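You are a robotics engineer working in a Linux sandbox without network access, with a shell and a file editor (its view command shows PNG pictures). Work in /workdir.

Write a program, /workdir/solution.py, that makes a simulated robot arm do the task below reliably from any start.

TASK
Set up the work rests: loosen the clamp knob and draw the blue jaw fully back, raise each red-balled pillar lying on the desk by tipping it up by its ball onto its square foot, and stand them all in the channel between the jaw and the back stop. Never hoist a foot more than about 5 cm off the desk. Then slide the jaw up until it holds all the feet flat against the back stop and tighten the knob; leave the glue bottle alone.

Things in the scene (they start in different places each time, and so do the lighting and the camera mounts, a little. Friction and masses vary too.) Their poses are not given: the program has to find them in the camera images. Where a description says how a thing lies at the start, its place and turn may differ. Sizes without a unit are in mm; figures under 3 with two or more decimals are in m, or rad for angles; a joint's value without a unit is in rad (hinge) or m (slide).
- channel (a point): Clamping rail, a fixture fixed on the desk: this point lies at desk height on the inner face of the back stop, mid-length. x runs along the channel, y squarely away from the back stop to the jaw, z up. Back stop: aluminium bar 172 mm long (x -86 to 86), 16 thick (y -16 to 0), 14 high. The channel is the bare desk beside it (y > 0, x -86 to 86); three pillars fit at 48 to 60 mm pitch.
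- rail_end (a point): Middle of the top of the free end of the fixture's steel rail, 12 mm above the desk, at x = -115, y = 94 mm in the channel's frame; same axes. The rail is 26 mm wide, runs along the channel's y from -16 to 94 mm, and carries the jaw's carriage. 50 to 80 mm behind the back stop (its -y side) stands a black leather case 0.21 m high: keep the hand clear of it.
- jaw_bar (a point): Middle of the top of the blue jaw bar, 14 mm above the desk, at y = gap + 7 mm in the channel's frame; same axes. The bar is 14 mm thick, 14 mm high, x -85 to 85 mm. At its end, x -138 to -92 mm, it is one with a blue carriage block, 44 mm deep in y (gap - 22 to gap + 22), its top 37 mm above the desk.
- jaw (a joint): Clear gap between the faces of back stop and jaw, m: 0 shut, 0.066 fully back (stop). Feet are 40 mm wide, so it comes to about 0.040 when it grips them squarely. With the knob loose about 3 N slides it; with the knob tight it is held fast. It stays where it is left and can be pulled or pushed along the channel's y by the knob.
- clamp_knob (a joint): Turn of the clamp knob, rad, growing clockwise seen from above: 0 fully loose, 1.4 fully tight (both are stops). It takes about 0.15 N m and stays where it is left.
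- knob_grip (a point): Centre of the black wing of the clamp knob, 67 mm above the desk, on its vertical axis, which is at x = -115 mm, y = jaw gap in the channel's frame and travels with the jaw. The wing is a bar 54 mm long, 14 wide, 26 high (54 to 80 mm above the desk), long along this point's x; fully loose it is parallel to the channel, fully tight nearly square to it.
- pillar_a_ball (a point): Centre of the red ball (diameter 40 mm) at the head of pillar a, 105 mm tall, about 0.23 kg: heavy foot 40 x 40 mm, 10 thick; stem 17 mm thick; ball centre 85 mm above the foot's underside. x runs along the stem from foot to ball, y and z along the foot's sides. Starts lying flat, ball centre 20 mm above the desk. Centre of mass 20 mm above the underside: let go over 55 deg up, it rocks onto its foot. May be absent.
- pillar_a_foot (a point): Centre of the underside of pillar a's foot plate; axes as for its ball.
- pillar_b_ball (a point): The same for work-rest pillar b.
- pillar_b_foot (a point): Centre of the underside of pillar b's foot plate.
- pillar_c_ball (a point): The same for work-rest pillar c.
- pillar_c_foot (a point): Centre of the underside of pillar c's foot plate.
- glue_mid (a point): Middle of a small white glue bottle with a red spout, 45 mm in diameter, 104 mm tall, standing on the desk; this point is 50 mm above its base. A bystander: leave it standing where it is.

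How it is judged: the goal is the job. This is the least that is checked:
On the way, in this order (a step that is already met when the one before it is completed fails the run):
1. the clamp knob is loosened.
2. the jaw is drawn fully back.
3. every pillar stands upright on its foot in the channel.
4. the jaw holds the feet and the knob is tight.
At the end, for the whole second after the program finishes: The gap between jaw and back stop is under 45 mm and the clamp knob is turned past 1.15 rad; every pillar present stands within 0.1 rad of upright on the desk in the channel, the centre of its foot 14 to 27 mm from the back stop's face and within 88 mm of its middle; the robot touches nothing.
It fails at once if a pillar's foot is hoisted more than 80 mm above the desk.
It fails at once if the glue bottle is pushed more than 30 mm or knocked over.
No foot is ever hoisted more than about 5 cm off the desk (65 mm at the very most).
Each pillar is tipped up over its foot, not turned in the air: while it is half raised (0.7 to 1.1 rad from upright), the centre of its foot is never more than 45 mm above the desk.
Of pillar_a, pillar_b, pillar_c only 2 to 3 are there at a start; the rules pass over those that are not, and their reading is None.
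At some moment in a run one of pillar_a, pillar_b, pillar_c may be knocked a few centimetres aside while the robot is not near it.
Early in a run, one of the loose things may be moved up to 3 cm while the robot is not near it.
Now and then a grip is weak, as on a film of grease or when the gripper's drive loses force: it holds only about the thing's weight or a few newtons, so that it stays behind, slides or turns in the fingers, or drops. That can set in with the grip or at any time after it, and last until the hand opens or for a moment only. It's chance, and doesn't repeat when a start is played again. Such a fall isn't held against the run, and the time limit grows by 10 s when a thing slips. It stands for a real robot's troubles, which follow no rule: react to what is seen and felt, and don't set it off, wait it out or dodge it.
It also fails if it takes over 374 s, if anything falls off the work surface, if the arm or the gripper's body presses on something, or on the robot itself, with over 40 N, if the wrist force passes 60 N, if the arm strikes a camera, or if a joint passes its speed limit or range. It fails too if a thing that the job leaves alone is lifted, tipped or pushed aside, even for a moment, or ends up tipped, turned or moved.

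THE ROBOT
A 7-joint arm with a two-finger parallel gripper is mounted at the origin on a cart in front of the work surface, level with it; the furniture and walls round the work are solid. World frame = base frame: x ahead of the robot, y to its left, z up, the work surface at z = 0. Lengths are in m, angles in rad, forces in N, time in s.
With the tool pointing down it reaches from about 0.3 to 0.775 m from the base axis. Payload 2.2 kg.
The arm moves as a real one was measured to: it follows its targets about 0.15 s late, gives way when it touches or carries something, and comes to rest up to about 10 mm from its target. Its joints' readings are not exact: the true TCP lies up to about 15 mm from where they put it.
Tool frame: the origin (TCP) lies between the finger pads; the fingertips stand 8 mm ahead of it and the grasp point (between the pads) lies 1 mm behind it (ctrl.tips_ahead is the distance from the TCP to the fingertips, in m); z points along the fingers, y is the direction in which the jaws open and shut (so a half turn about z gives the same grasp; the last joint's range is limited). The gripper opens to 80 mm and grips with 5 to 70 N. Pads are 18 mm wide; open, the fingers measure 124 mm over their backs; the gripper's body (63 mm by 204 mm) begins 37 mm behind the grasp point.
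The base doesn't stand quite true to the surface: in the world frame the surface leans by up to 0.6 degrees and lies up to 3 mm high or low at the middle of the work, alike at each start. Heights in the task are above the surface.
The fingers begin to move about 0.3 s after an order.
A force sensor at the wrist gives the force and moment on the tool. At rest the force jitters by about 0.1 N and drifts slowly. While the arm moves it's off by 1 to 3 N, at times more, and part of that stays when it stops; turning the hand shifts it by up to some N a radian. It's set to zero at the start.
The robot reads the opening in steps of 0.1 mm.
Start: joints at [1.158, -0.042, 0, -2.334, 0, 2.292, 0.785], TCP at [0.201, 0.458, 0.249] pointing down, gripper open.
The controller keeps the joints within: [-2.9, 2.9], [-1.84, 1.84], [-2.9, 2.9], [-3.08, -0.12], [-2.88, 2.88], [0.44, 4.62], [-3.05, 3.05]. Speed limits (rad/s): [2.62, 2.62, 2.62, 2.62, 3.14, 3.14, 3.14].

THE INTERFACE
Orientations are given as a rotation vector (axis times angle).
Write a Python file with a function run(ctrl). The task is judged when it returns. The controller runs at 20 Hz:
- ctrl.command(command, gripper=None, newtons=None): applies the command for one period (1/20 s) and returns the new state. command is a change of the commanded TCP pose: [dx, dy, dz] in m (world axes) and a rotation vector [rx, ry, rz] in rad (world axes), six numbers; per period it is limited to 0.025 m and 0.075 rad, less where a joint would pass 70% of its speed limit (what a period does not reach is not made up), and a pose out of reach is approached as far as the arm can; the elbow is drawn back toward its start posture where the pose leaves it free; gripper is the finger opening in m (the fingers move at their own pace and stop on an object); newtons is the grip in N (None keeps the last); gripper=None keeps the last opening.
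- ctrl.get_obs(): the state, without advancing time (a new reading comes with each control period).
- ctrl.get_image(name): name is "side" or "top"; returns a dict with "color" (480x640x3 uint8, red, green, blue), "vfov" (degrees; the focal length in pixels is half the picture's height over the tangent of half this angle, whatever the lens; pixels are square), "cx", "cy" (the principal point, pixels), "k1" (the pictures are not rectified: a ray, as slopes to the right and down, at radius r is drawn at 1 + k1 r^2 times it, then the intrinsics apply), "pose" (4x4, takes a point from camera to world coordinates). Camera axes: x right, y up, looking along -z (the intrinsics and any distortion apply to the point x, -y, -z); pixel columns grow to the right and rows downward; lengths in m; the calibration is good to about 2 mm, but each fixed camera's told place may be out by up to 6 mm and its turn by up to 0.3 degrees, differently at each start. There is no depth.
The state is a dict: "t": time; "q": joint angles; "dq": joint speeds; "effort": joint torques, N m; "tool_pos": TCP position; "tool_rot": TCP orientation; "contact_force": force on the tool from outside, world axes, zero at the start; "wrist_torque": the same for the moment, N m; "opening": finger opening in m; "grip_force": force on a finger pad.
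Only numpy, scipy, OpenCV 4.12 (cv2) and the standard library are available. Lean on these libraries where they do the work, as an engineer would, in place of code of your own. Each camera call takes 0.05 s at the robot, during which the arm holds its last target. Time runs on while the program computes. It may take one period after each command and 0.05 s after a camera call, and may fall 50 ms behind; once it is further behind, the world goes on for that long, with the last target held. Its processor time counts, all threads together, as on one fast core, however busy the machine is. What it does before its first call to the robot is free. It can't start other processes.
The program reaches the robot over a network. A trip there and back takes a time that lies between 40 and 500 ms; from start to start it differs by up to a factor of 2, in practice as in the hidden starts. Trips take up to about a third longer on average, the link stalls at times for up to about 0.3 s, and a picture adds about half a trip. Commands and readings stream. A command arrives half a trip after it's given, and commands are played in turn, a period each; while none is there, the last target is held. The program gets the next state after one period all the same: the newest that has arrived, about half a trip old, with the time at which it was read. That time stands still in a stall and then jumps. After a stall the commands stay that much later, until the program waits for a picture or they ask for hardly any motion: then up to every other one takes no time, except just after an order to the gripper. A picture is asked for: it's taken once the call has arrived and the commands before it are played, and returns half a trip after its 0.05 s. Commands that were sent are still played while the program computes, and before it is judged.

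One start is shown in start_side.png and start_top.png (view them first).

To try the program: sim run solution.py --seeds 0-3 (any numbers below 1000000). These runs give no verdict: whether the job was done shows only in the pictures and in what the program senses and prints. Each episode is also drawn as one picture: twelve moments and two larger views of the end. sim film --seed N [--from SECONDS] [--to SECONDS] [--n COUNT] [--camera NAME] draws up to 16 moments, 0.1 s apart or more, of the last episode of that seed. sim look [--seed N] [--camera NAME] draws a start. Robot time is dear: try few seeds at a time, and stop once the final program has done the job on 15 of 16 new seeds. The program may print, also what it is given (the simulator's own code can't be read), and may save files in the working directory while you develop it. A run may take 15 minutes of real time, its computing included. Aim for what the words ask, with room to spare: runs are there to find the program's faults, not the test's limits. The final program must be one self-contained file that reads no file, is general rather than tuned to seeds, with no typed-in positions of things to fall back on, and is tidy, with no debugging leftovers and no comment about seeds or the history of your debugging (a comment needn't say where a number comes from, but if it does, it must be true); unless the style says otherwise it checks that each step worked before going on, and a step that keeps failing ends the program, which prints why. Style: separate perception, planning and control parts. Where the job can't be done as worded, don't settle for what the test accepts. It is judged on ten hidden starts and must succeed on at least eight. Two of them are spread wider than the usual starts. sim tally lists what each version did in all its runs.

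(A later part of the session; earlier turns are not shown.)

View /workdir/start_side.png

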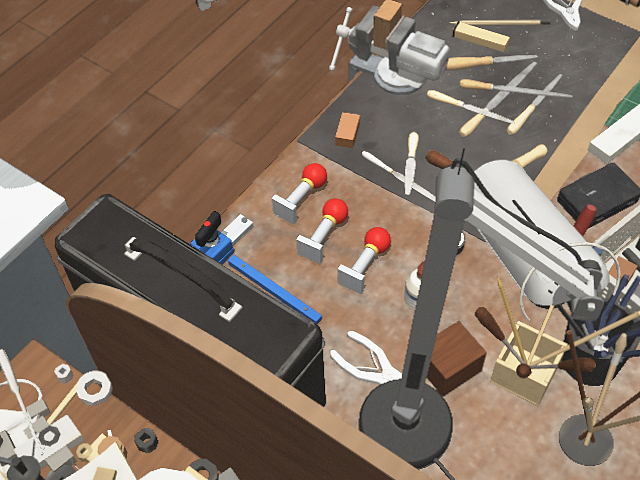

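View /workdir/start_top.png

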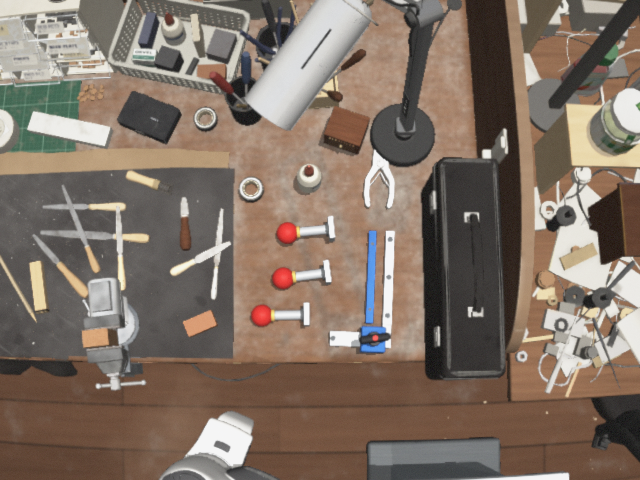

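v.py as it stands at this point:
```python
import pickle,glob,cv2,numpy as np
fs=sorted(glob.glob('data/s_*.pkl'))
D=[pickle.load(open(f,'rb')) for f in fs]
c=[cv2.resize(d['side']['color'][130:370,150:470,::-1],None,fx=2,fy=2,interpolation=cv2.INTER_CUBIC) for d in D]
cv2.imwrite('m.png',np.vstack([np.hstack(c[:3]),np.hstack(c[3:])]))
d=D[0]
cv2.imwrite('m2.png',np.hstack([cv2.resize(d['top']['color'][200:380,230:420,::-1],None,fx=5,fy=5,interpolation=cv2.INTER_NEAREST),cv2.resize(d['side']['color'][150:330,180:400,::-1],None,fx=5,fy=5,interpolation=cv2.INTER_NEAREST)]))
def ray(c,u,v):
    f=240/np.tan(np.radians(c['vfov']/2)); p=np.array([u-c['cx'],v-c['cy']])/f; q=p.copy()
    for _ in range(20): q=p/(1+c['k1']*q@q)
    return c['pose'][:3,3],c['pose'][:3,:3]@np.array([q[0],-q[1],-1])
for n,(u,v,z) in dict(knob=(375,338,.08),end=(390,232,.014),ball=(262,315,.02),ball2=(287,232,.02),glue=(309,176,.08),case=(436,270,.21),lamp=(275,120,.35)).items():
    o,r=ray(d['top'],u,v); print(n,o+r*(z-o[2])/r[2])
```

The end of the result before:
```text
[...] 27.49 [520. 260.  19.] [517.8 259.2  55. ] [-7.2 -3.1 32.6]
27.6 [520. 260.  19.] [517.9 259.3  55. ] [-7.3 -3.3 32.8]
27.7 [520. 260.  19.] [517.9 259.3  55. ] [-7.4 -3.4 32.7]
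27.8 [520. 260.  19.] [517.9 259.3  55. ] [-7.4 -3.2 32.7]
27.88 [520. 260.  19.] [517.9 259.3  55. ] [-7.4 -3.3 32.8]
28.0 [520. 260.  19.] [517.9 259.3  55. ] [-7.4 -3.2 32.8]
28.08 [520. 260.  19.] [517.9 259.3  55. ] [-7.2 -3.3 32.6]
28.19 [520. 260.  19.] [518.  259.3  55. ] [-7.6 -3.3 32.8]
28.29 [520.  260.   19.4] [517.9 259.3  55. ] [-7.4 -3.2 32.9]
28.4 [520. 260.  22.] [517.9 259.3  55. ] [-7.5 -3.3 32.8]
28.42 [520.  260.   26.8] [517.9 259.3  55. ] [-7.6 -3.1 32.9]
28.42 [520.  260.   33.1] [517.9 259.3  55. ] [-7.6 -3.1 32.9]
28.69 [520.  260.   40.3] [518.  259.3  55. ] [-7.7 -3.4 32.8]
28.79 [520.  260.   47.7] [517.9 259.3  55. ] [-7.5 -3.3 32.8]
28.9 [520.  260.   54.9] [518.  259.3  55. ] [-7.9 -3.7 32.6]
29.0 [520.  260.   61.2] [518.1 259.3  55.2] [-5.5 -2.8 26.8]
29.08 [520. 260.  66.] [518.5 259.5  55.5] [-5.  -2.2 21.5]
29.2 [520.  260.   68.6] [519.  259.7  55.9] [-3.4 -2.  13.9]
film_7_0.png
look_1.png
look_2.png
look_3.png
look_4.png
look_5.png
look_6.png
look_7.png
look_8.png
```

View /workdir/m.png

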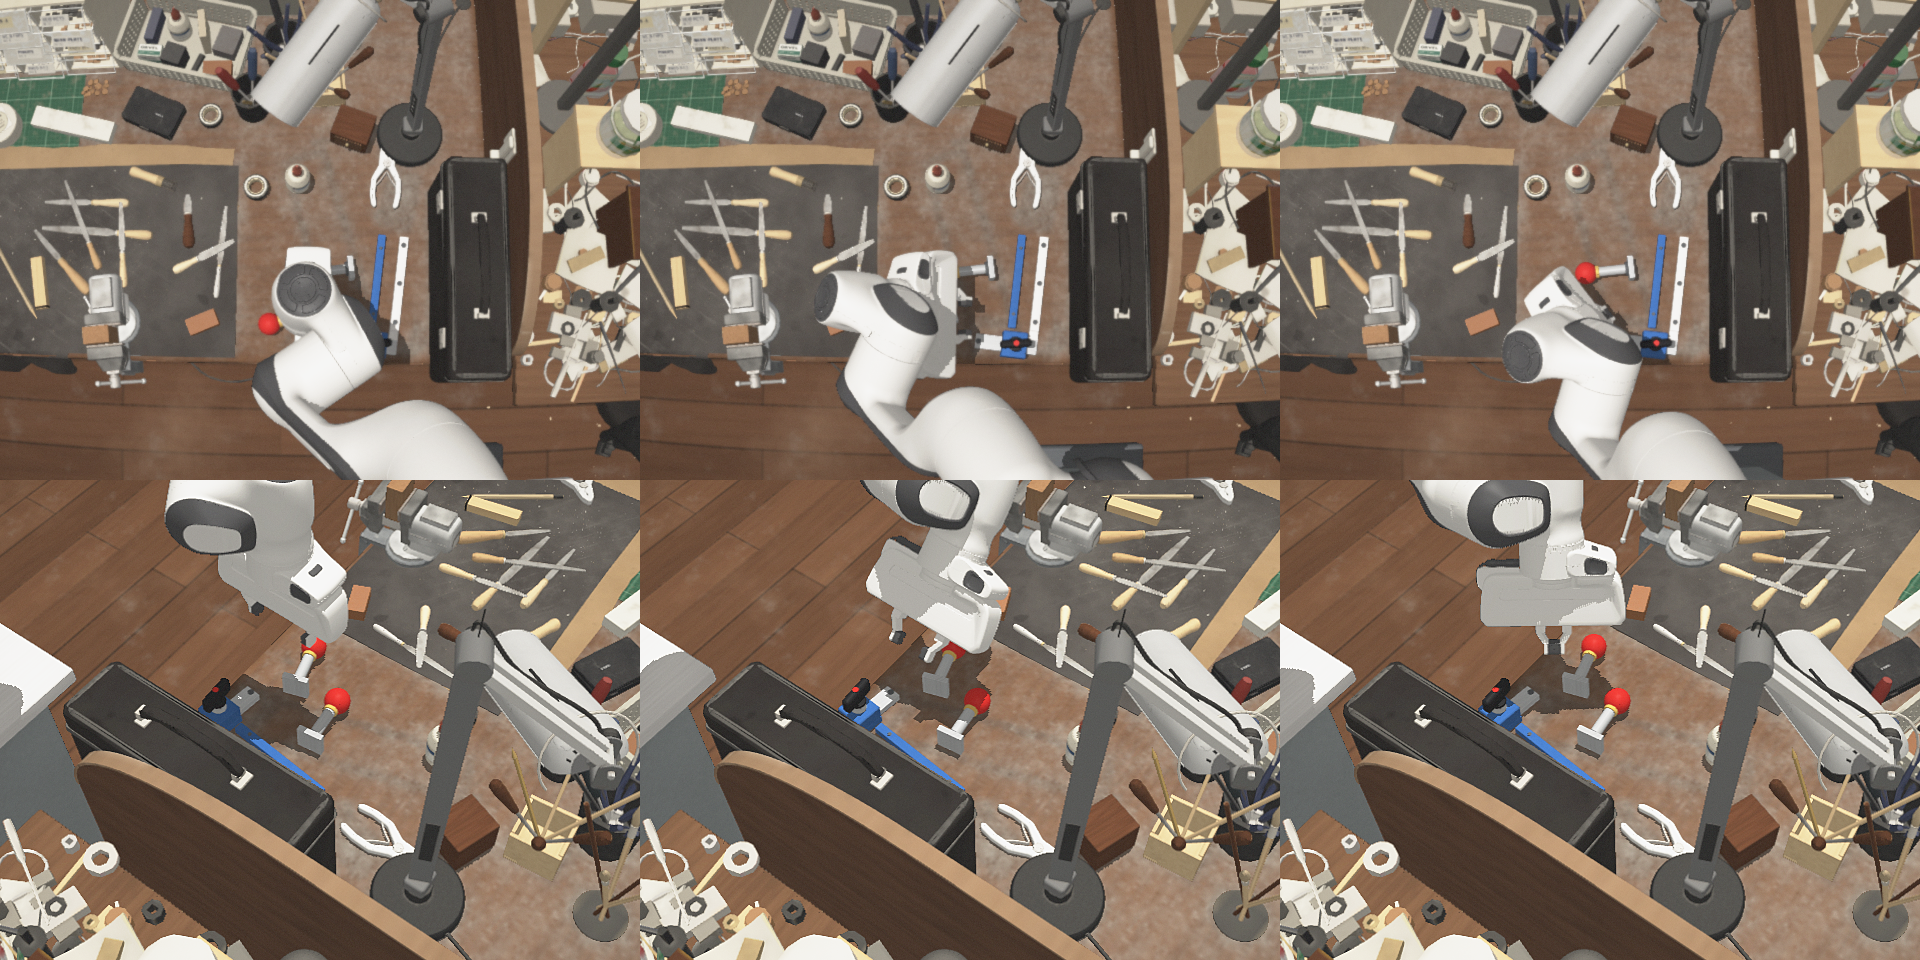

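```bash
cd /workdir; cat > p_head.py <<'E'
"""Stand the work-rest pillars in the clamping rail's channel and clamp them.

Parts: geometry, perception (camera models and model fits), planning (clearance checks and
choice of paths), control (arm primitives) and the job, which ties them together.
Lengths are in m and angles in rad. Everything is planned in the world as the top camera sees
it; the arm's offset from that world is found by touching the knob.
"""
import itertools
from dataclasses import dataclass

import cv2
import numpy as np
from scipy import ndimage, optimize
from scipy.spatial.transform import Rotation

# ------------------------------------------------------------------------------------------
# Geometry
# ------------------------------------------------------------------------------------------
UP = np.array([0.0, 0.0, 1.0])

BALL_R, STEM, FOOT_HALF, FOOT_THICK = 0.020, 0.085, 0.020, 0.010
BAR_TOP, JAW_THICK, GAP_OPEN = 0.014, 0.014, 0.066
KNOB_X, KNOB_TIGHT = -0.115, 1.4
WING_TOP, WING_HALF_LENGTH, WING_HALF_WIDTH = 0.080, 0.027, 0.007
CASE_Y, CASE_TOP = -0.050, 0.21


class JobError(Exception):
    """The job cannot go on."""


class StepError(Exception):
    """One attempt at a step went wrong; the step may be tried again."""


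def heading(angle):
    return np.array([np.cos(angle), np.sin(angle), 0.0])


def about_z(angle):
    return Rotation.from_rotvec(angle * UP).as_matrix()


def wrap(angle, period=2 * np.pi):
    return (angle + period / 2) % period - period / 2


def at_height(point, z):
    return np.array([point[0], point[1], z])


def grid(*axes):
    return np.stack(np.meshgrid(*axes, indexing="ij"), -1).reshape(-1, len(axes))


@dataclass
class Fixture:
    """The channel's frame, the jaw's gap and the knob's turn."""
    origin: np.ndarray
    yaw: float
    gap: float = 0.0
    knob: float = 0.0

    def world(self, local):
        return self.origin + np.asarray(local) @ about_z(self.yaw).T

    def local(self, point):
        return (np.asarray(point) - self.origin) @ about_z(self.yaw)

    def knob_axis(self, z):
        return self.world([KNOB_X, self.gap, z])


@dataclass
class Pillar:
    """A pillar whose stem, from foot to ball, has this azimuth and elevation."""
    ball: np.ndarray
    azimuth: float
    elevation: float

    @classmethod
    def on_edge(cls, edge, azimuth, elevation):
        """The pillar resting on the edge of its foot, the middle of which is at `edge`."""
        pillar = cls(np.zeros(3), azimuth, elevation)
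        pillar.ball = edge - pillar.edge
        return pillar

    @property
    def axes(self):
        """Columns: along the stem, along the foot's level edge, and the foot's other side."""
        stem = np.cos(self.elevation) * heading(self.azimuth) + np.sin(self.elevation) * UP
        level = heading(self.azimuth + np.pi / 2)
        return np.column_stack([stem, level, np.cross(stem, level)])

    @property
    def foot(self):
        return self.ball - STEM * self.axes[:, 0]

    @property
    def edge(self):
        return self.foot - FOOT_HALF * self.axes[:, 2]

    @property
    def upright(self):
        return self.elevation > 1.45

    def points(self, local):
        """World points from points given along `axes` from the middle of the foot's underside."""
        return self.foot + np.asarray(local) @ self.axes.T


E
cat > p_perc.py <<'E'
# ------------------------------------------------------------------------------------------
# Perception
# ------------------------------------------------------------------------------------------
class View:
    """One picture with its camera model. `shift` corrects the camera's told place."""

    def __init__(self, shot, shift=np.zeros(3)):
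        self.rgb = shot["color"].astype(np.float32)
        self.focal = self.rgb.shape[0] / 2 / np.tan(np.radians(shot["vfov"]) / 2)
        self.centre = np.array([shot["cx"], shot["cy"]])
        self.k1 = shot["k1"]
        self.axes = shot["pose"][:3, :3] * [1, -1, -1]
        self.eye = shot["pose"][:3, 3] + shift
        red, green, blue = np.moveaxis(self.rgb, -1, 0)
        total = red + green + blue + 1
        self.brightness = total / 3
        self.warmth = (red - blue) / total
        self.red = (red > 2.1 * np.maximum(green, blue)) & (red > 70) & (green < 1.5 * blue + 8)
        self.blue = (blue > 1.5 * red) & (blue > 1.15 * green) & (blue > 70)

    def project(self, points):
        cam = (np.asarray(points) - self.eye) @ self.axes
        slope = cam[..., :2] / cam[..., 2:]
        return self.centre + self.focal * slope * (1 + self.k1 * np.sum(slope ** 2, -1, keepdims=True))

    def ray(self, pixels):
        drawn = (np.asarray(pixels, float) - self.centre) / self.focal
        slope = drawn
        for _ in range(8):
            slope = drawn / (1 + self.k1 * np.sum(slope ** 2, -1, keepdims=True))
        return np.concatenate([slope, np.ones_like(slope[..., :1])], -1) @ self.axes.T

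    def on_level(self, pixels, z):
        ray = self.ray(pixels)
        return self.eye + ray * (z - self.eye[2]) / ray[..., 2:]

    def sample(self, channel, points):
        pixels = self.project(points)
        return ndimage.map_coordinates(channel, [pixels[..., 1], pixels[..., 0]], order=1, mode="nearest")

    def pixels_per_metre(self, point):
        return self.focal / ((point - self.eye) @ self.axes[:, 2])


def blobs(mask, least, most=np.inf):
    """The pixels (column, row) of each connected region with an area in the given range."""
    count, labels, stats, _ = cv2.connectedComponentsWithStats(mask.astype(np.uint8))
    return [np.argwhere(labels == i)[:, ::-1] for i in range(1, count)
            if least <= stats[i, cv2.CC_STAT_AREA] <= most]


def find_knob_dot(top):
    """The red dot on the knob's axis: a small red spot with the blue carriage around it."""
    ring = grid(np.linspace(-0.02, 0.02, 9), np.linspace(-0.02, 0.02, 9), [-0.043])
    spots = [top.on_level(spot.mean(0), WING_TOP) for spot in blobs(top.red, 6, 90)]
    blueness = [top.sample(top.blue.astype(np.float32), spot + ring).mean() for spot in spots]
    if not spots or max(blueness) < 0.15:
        raise StepError("the knob is not in view")
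    return spots[int(np.argmax(blueness))]


def find_fixture(top):
    """The channel's frame, from the knob's dot, the blue bar and the bright back stop."""
    dot = at_height(find_knob_dot(top), 0)
    regions = [top.on_level(region, BAR_TOP) - dot for region in blobs(top.blue, 200)]
    bars = [r[np.hypot(r[:, 0], r[:, 1]) > 0.05] for r in regions if np.hypot(r[:, 0], r[:, 1]).min() < 0.05]
    bar = max(bars, key=len, default=[])
    if len(bar) < 200:
        raise StepError("the jaw is not in view")
    along = cv2.fitLine(bar[:, :2].astype(np.float32), cv2.DIST_L2, 0, 1e-4, 1e-4)[:2, 0]
    along = along * np.sign(along @ bar.mean(0)[:2])
    yaw = float(np.arctan2(along[1], along[0]))
    at_jaw = Fixture(dot - KNOB_X * heading(yaw), yaw)

    def stop_contrast(gap):
        def strip(ys):
            points = grid(np.linspace(-0.08, 0.08, 40), np.array(ys) - gap, [BAR_TOP])
            return top.sample(top.rgb.min(-1), at_jaw.world(points)).mean()
        return strip([-0.015, -0.012, -0.008, -0.004, -0.001]) - strip([-0.019, -0.017, 0.001, 0.003])

    gap = max(np.arange(-0.002, GAP_OPEN + 0.003, 0.0005), key=stop_contrast)
    if stop_contrast(gap) < 30:
        raise StepError("the back stop is not in view")
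    return Fixture(at_jaw.world([0, -gap, 0]), yaw)


def read_clamp(top, fixture):
    """The fixture with its gap and its knob's turn as they are now."""
    dot = find_knob_dot(top)
    wing = grid(np.r_[-0.025:-0.009:9j, 0.009:0.025:9j], np.linspace(-0.006, 0.006, 7), [-0.004])
    turns = np.arange(-0.3, KNOB_TIGHT + 0.3, 0.01)
    light = np.array([top.sample(np.minimum(top.rgb.max(-1), 110), dot + wing @ about_z(fixture.yaw - turn).T).mean()
                      for turn in turns])
    darkest = np.maximum(light.min() + 0.25 * np.ptp(light) - light, 0)
    return Fixture(fixture.origin, fixture.yaw, fixture.local(dot)[1], float(np.average(turns, weights=darkest)))


def find_balls(view):
    """Pixel centres of the red balls; touching balls are told apart by their distance peaks."""
    radius = BALL_R * view.pixels_per_metre(view.on_level(view.centre, 0.05))
    mask = ndimage.binary_fill_holes(view.red & (view.rgb[..., 0] > 2.4 * view.rgb[..., 1]))
    depth = cv2.distanceTransform(mask.astype(np.uint8), cv2.DIST_L2, cv2.DIST_MASK_PRECISE)
    outline = np.argwhere(mask & (depth < 1.2))[:, ::-1]
    centres = []
    while depth.max() > 0.6 * radius:
        peak = np.array(np.unravel_index(depth.argmax(), depth.shape)[::-1])
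        cv2.circle(depth, peak.tolist(), int(1.3 * radius), 0, -1)
        rim = outline[np.linalg.norm(outline - peak, axis=1) < 1.45 * radius]
        circle = optimize.least_squares(lambda c: np.linalg.norm(rim - c[:2], axis=1) - c[2],
                                        [*peak, radius], loss="cauchy", f_scale=0.5).x
        if 0.8 * radius < circle[2] < 1.2 * radius:
            centres.append(circle[:2])
    return centres


def side_camera_shift(top, side):
    """The shift that makes the side camera agree with the top one on the lying balls."""
    seen = [side.on_level(pixel, BALL_R) for pixel in find_balls(side)]
    shifts = [top.on_level(pixel, BALL_R) - other for pixel in find_balls(top) for other in seen]
    shifts = [shift for shift in shifts if np.linalg.norm(shift) < 0.03]
    if not shifts:
        raise StepError("the two cameras see no ball in common")
    return np.median(shifts, 0)


def ball_height(top, side, pixel):
    """Height of the ball at this pixel of the top view; None if the side view does not show it."""
    heights = np.arange(0.010, 0.115, 0.001)
    track = side.project(np.array([top.on_level(pixel, z) for z in heights]))
    misses = np.array([np.linalg.norm(track - other, axis=1) for other in side.balls])
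    if not misses.size or misses.min() > 5:
        return None
    return heights[misses.min(0).argmin()]


class MetalMap:
    """Scores how well a pillar's foot and stem cover the bare-metal pixels of one view."""
    FOOT = grid([0, FOOT_THICK], [-FOOT_HALF, FOOT_HALF], [-FOOT_HALF, FOOT_HALF])
    SHAFT = np.array([[x, 0.0085 * np.cos(a), 0.0085 * np.sin(a)]
                      for x in (FOOT_THICK, 0.062) for a in np.arange(8) * np.pi / 4])
    HALF_WINDOW, ZOOM = 80, 2

    def __init__(self, view, fixture):
        self.view = view
        desk = view.sample(view.warmth, fixture.world(grid(np.linspace(-0.1, 0.1, 15), np.linspace(0.1, 0.25, 15), [0])))
        steel = view.sample(view.warmth, fixture.world([[KNOB_X + x, 0.092, 0.012] for x in (-0.01, 0.01)]))
        neutral = np.clip(steel.min(), -0.02, 0.02)
        span = max(np.median(desk) - neutral, 0.05)
        self.vote = np.clip((neutral + 0.3 * span - view.warmth) / (0.2 * span), -1, 1)
        self.vote[(view.brightness < 60) | view.red | ndimage.binary_dilation(view.blue)] = 0
        for low, high in (([-0.135, -0.017, 0], [0.087, 0, BAR_TOP]), ([-0.129, -0.016, 0], [-0.101, 0.095, 0.012])):
            cv2.fillConvexPoly(self.vote, self._hull(view.project(fixture.world(grid(*zip(low, high))))), 0, shift=4)

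    @staticmethod
    def _hull(pixels):
        return cv2.convexHull(np.round(pixels * 16).astype(np.int32))

    def scorer(self, ball):
        """A function that scores pillars whose ball is near `ball`."""
        centre, size = self.view.project(ball), 2 * self.HALF_WINDOW * self.ZOOM
        to_picture = np.c_[np.eye(2) / self.ZOOM, centre - self.HALF_WINDOW]
        vote = cv2.warpAffine(self.vote, to_picture, (size, size), flags=cv2.INTER_LINEAR | cv2.WARP_INVERSE_MAP)
        area = (self.ZOOM * self.view.pixels_per_metre(ball) * 2 * FOOT_HALF) ** 2

        def score(pillar):
            mask = np.zeros((size, size), np.uint8)
            for part in (self.FOOT, self.SHAFT):
                pixels = (self.view.project(pillar.points(part)) - to_picture[:, 2]) * self.ZOOM
                cv2.fillConvexPoly(mask, self._hull(pixels), 1, shift=4)
            return cv2.sumElems(cv2.copyTo(vote, mask))[0] / area
        return score


def fit_pillar(top, pixel, height, maps):
    """The pose, lying, leaning or upright, that best explains both pictures of one pillar."""
    def candidates(z, elevations, azimuths):
        return [Pillar(top.on_level(pixel, z), a, e) for e in elevations for a in azimuths]

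    turn = np.arange(0, 2 * np.pi, np.pi / 24)
    options = []
    if height is None or height < BALL_R + 0.007:
        options += candidates(BALL_R, [0.0], turn)
    if height is None or abs(height - STEM) < 0.007:
        options += candidates(STEM, [np.pi / 2], turn[:12])
    if height is not None:
        options += [p for p in candidates(height, np.arange(-0.2, 1.4, 0.13), turn[::2])
                    if -0.005 < p.edge[2] < BAR_TOP + 0.005]
    scorers = [metal.scorer(top.on_level(pixel, height or 0.05)) for metal in maps]

    def score(pillar):
        resting = pillar.elevation in (0.0, np.pi / 2)
        return sum(scorer(pillar) for scorer in scorers) + 0.15 * resting

    best = max(options, key=score)
    azimuths = best.azimuth + np.linspace(-0.2, 0.2, 21)
    scores = np.array([score(Pillar(best.ball, a, best.elevation)) for a in azimuths])
    weights = np.maximum(scores - scores.max() + 0.3 * np.ptp(scores), 0) + 1e-9
    return Pillar(best.ball, float(np.average(azimuths, weights=weights)), best.elevation), scores.max()


def find_pillars(top, side, fixture):
    maps = [MetalMap(view, fixture) for view in (top, side)]
    side.balls = find_balls(side)
    pillars = []
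    for pixel in find_balls(top):
        pillar, score = fit_pillar(top, pixel, ball_height(top, side, pixel), maps)
        pillar.score = score
        pillars.append(pillar)
    return pillars


def find_bottle(top, fixture):
    """The glue bottle's place: a dull red spout with a white shoulder all round it."""
    red, green, blue = np.moveaxis(top.rgb, -1, 0)
    spouts = (red > 1.6 * green) & (red > 1.6 * blue) & (red > 50)
    pale = ((top.brightness > 110) & (np.abs(top.warmth) < 0.07)).astype(np.float32)
    ring = np.array([0.017 * heading(a) for a in np.linspace(0, 2 * np.pi, 24, endpoint=False)])
    places = [top.on_level(spout.mean(0), 0.09) for spout in blobs(spouts, 15, 200)]
    places = [at_height(p, 0) for p in places if np.linalg.norm(fixture.local(p)[:2] - [0, 0.15]) < 0.35]
    paleness = [top.sample(pale, place + ring + 0.055 * UP).mean() for place in places]
    if not places or max(paleness) < 0.4:
        raise StepError("the glue bottle is not in view")
    return places[int(np.argmax(paleness))]


E
cat > tp.py <<'E'
import pickle,glob,time,sys
exec(open('p_head.py').read()+open('p_perc.py').read())
def draw(v,fx,ps,bo,box):
    im=cv2.resize(v.rgb[...,::-1].astype(np.uint8),None,fx=3,fy=3,interpolation=cv2.INTER_CUBIC)
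    P=lambda p:np.round((v.project(p)+.5)*3-.5).astype(np.int32)
    def poly(p,c): cv2.polylines(im,[cv2.convexHull(P(p))],True,c,1)
    poly(fx.world(grid([-.086,.086],[-.016,0],[.014])),(0,0,255)); poly(fx.world(grid([-.085,.085],[fx.gap,fx.gap+.014],[.014])),(0,255,255))
    poly(fx.world(grid([-.128,-.102],[-.016,.094],[.012])),(0,0,255))
    poly(fx.knob_axis(.08)+grid([-.027,.027],[-.007,.007],[0])@about_z(fx.yaw-fx.knob).T,(0,255,0))
    poly(fx.world(grid([-.15,.15],[-.05,-.08],[.21])),(255,0,255))
    for p in ps:
        poly(p.points(MetalMap.FOOT),(0,255,0)); poly(p.points(MetalMap.SHAFT),(0,255,0)); cv2.circle(im,P(p.ball).tolist(),int(3*.02*v.pixels_per_metre(p.ball)),(0,255,0))
    poly(np.array([bo+.0225*heading(a)+z*UP for a in np.arange(0,6.3,.4) for z in (0,.06)]),(255,0,0))
    return im[box[0]*3:box[1]*3,box[2]*3:box[3]*3]
if __name__=='__main__':
  out=[]
  for f in sorted(glob.glob('data/s_*.pkl')):
    d=pickle.load(open(f,'rb')); t=time.time()
    top=View(d['top']); fx=read_clamp(top,find_fixture(top)); sh=side_camera_shift(top,View(d['side'])); side=View(d['side'],sh)
    ps=find_pillars(top,side,fx); bo=find_bottle(top,fx)
    ys=np.arange(-.03,-.14,-.001); 
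    edge=[ys[np.argmax(top.sample(top.warmth,fx.world(grid([x],ys,[0.0])))<.04)] for x in (-.115,0,.086)]
    print(fx,sh.round(4),fx.local(bo).round(3),'case foot',np.round(edge,3),round(time.time()-t,2))
    for p in ps: print('   ',fx.local(p.ball).round(3),fx.local(p.foot).round(3),round(p.azimuth-fx.yaw,2),p.elevation,round(p.score,2))
    out.append(np.hstack([draw(top,fx,ps,bo,(150,380,240,460)),draw(side,fx,ps,bo,(130,360,170,450))]))
  cv2.imwrite('m.png',np.vstack(out[:3])); cv2.imwrite('m2.png',np.vstack(out[3:6]))
E
python3 tp.py
```

View /workdir/m.png

```text
Fixture(origin=array([0.52679012, 0.16490455, 0.        ]), yaw=0.00720228189090355, gap=np.float64(0.008000000000000014), knob=1.3559377002563657) [-0.0046 -0.0027  0.    ] [0.216 0.137 0.   ] case foot [-0.059 -0.062 -0.063] 5.02
    [-0.047  0.236  0.02 ] [-0.031  0.153  0.02 ] 1.76 0.0 1.89
    [0.047 0.205 0.02 ] [0.02  0.124 0.02 ] 1.25 0.0 1.84
    [-0.116  0.232  0.02 ] [-0.116  0.147  0.02 ] 1.56 0.0 1.87
Fixture(origin=array([0.52739563, 0.20803513, 0.        ]), yaw=0.08664324360514973, gap=np.float64(0.013000000000000001), knob=1.335719484216244) [-0.0059  0.0086  0.    ] [0.171 0.094 0.   ] case foot [-0.08  -0.091 -0.102] 5.15
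    [0.015 0.168 0.02 ] [0.02  0.083 0.02 ] 1.63 0.0 1.91
    [-0.053  0.161  0.02 ] [-0.052  0.076  0.02 ] 1.59 0.0 1.93
Fixture(origin=array([0.52214513, 0.23869696, 0.        ]), yaw=-0.10353572154121832, gap=np.float64(0.020000000000000028), knob=1.3768824885430155) [ 0.0008 -0.0031  0.    ] [0.173 0.099 0.   ] case foot [-0.03  -0.129 -0.122] 5.3
    [0.028 0.172 0.02 ] [0.068 0.097 0.02 ] 2.07 0.0 1.98
    [-0.074  0.155  0.02 ] [-0.06   0.071  0.02 ] 1.74 0.0 1.89
Fixture(origin=array([0.51699842, 0.17691982, 0.        ]), yaw=-0.1225601024594588, gap=np.float64(0.02499999999999999), knob=1.3927896834717963) [ 0.0084 -0.0042  0.    ] [0.162 0.196 0.   ] case foot [-0.081 -0.067 -0.058] 5.13
    [-0.003  0.161  0.02 ] [0.017 0.078 0.02 ] 1.81 0.0 1.97
    [-0.101  0.214  0.02 ] [-0.068  0.135  0.02 ] 1.98 0.0 1.96
Fixture(origin=array([0.53865462, 0.19810591, 0.        ]), yaw=-0.06311583762672031, gap=np.float64(0.006500000000000017), knob=1.3338949550271204) [ 0.0041 -0.0025  0.    ] [0.165 0.114 0.   ] case foot [-0.095 -0.088 -0.083] 5.2
    [-0.018  0.179  0.02 ] [0.013 0.1   0.02 ] 1.94 0.0 1.82
    [-0.137  0.191  0.02 ] [-0.107  0.112  0.02 ] 1.93 0.0 1.8
    [0.061 0.165 0.02 ] [0.079 0.082 0.02 ] 1.79 0.0 1.82
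Fixture(origin=array([0.53258884, 0.17810538, 0.        ]), yaw=-0.10557884373924067, gap=np.float64(0.0205), knob=1.3299432583276265) [-0.0014  0.003   0.    ] [0.151 0.146 0.   ] case foot [-0.078 -0.069 -0.057] 5.13
    [-0.033  0.222  0.02 ] [-0.033  0.137  0.02 ] 1.57 0.0 1.89
    [-0.131  0.219  0.02 ] [-0.09   0.144  0.02 ] 2.08 0.0 1.88
```

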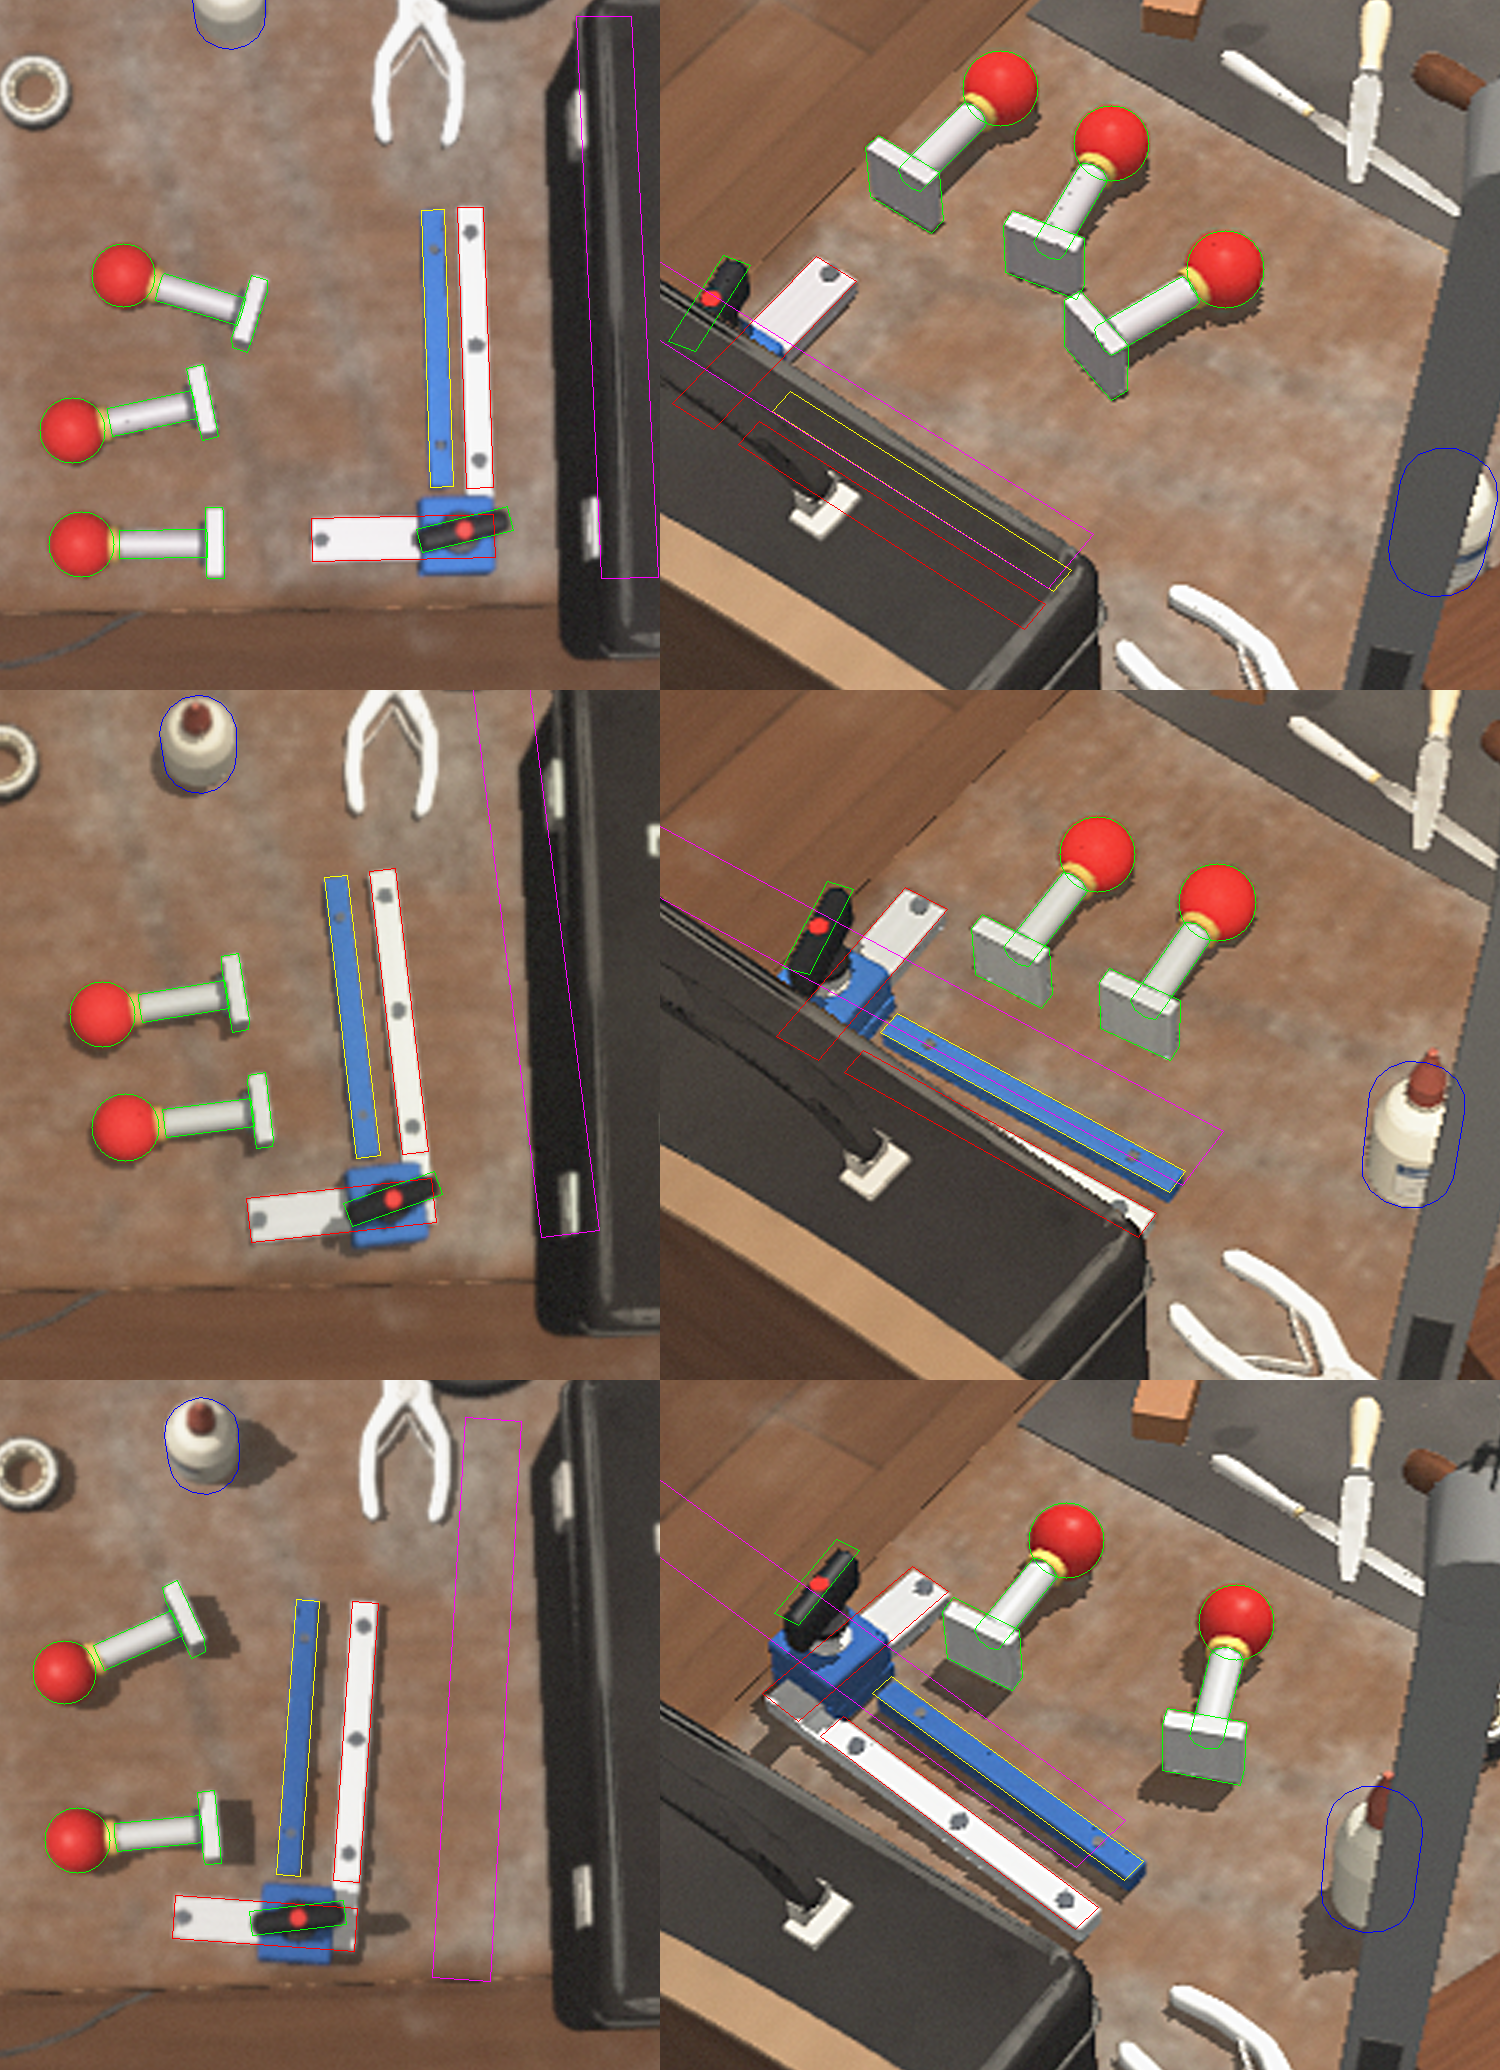

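```bash
cd /workdir; python3 -c "
import cProfile,pstats,runpy
cProfile.run('runpy.run_path(\"tp.py\",run_name=\"__main__\")','prof')
pstats.Stats('prof').sort_stats('cumtime').print_stats(18)" | tail -26 | cut -c1-150
cat > lamp.py <<'E'
from tp import *
d=pickle.load(open(sorted(glob.glob('data/s_*.pkl'))[1],'rb'))
top=View(d['top']); side=View(d['side'])
a=d['top']['color'][...,::-1].copy(); b=d['side']['color'][...,::-1].copy()
m=(top.brightness>140)&(abs(top.warmth)<.04); m[135:]=0; m[:,:235]=0
r=max(blobs(m,100),key=len); hull=cv2.convexHull(r.astype(np.int32))[:,0]
cv2.polylines(a,[hull],True,(0,0,255))
for z,c in ((.2,(255,0,0)),(.3,(0,255,0)),(.4,(0,0,255)),(.5,(0,255,255))):
    w=top.on_level(hull,z); cv2.polylines(b,[side.project(w).astype(np.int32)],True,c); print(z,w[w[:,0].argmin()])
cv2.imwrite('m.png',cv2.resize(np.hstack([a,b]),None,fx=1.5,fy=1.5))
E
python3 lamp.py
```

View /workdir/m.png

```text
         3914454 function calls (3894994 primitive calls) in 32.012 seconds

   Ordered by: cumulative time
   List reduced from 2689 to 18 due to restriction <18>

   ncalls  tottime  percall  cumtime  percall filename:lineno(function)
    533/1    0.007    0.000   32.013   32.013 {built-in method builtins.exec}
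        1    0.000    0.000   32.013   32.013 <string>:1(<module>)
        1    0.000    0.000   32.013   32.013 <frozen runpy>:269(run_path)
        1    0.000    0.000   32.011   32.011 <frozen runpy>:91(_run_module_code)
        1    0.000    0.000   32.011   32.011 <frozen runpy>:65(_run_code)
        1    0.004    0.004   32.011   32.011 tp.py:1(<module>)
    77605   28.532    0.000   28.532    0.000 {method 'reduce' of 'numpy.ufunc' objects}
     2929    0.004    0.000   17.852    0.006 {built-in method builtins.max}
        6    0.001    0.000   17.293    2.882 <string>:173(find_fixture)
      858    0.004    0.000   17.266    0.020 <string>:186(stop_contrast)
     1716    0.016    0.000   17.263    0.010 <string>:187(strip)
     1774    0.004    0.000   16.778    0.009 {method 'min' of 'numpy.ndarray' objects}
        6    0.163    0.027   12.025    2.004 <string>:198(read_clamp)
     1784    0.003    0.000   11.673    0.007 {method 'max' of 'numpy.ndarray' objects}
        6    0.001    0.000    1.774    0.296 <string>:312(find_pillars)
       14    0.003    0.000    1.500    0.107 <string>:285(fit_pillar)


0.2 [0.73965559 0.36426544 0.2       ]
0.3 [0.70462331 0.35873542 0.3       ]
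0.4 [0.66959103 0.35320541 0.4       ]
0.5 [0.63455874 0.3476754  0.5       ]
```

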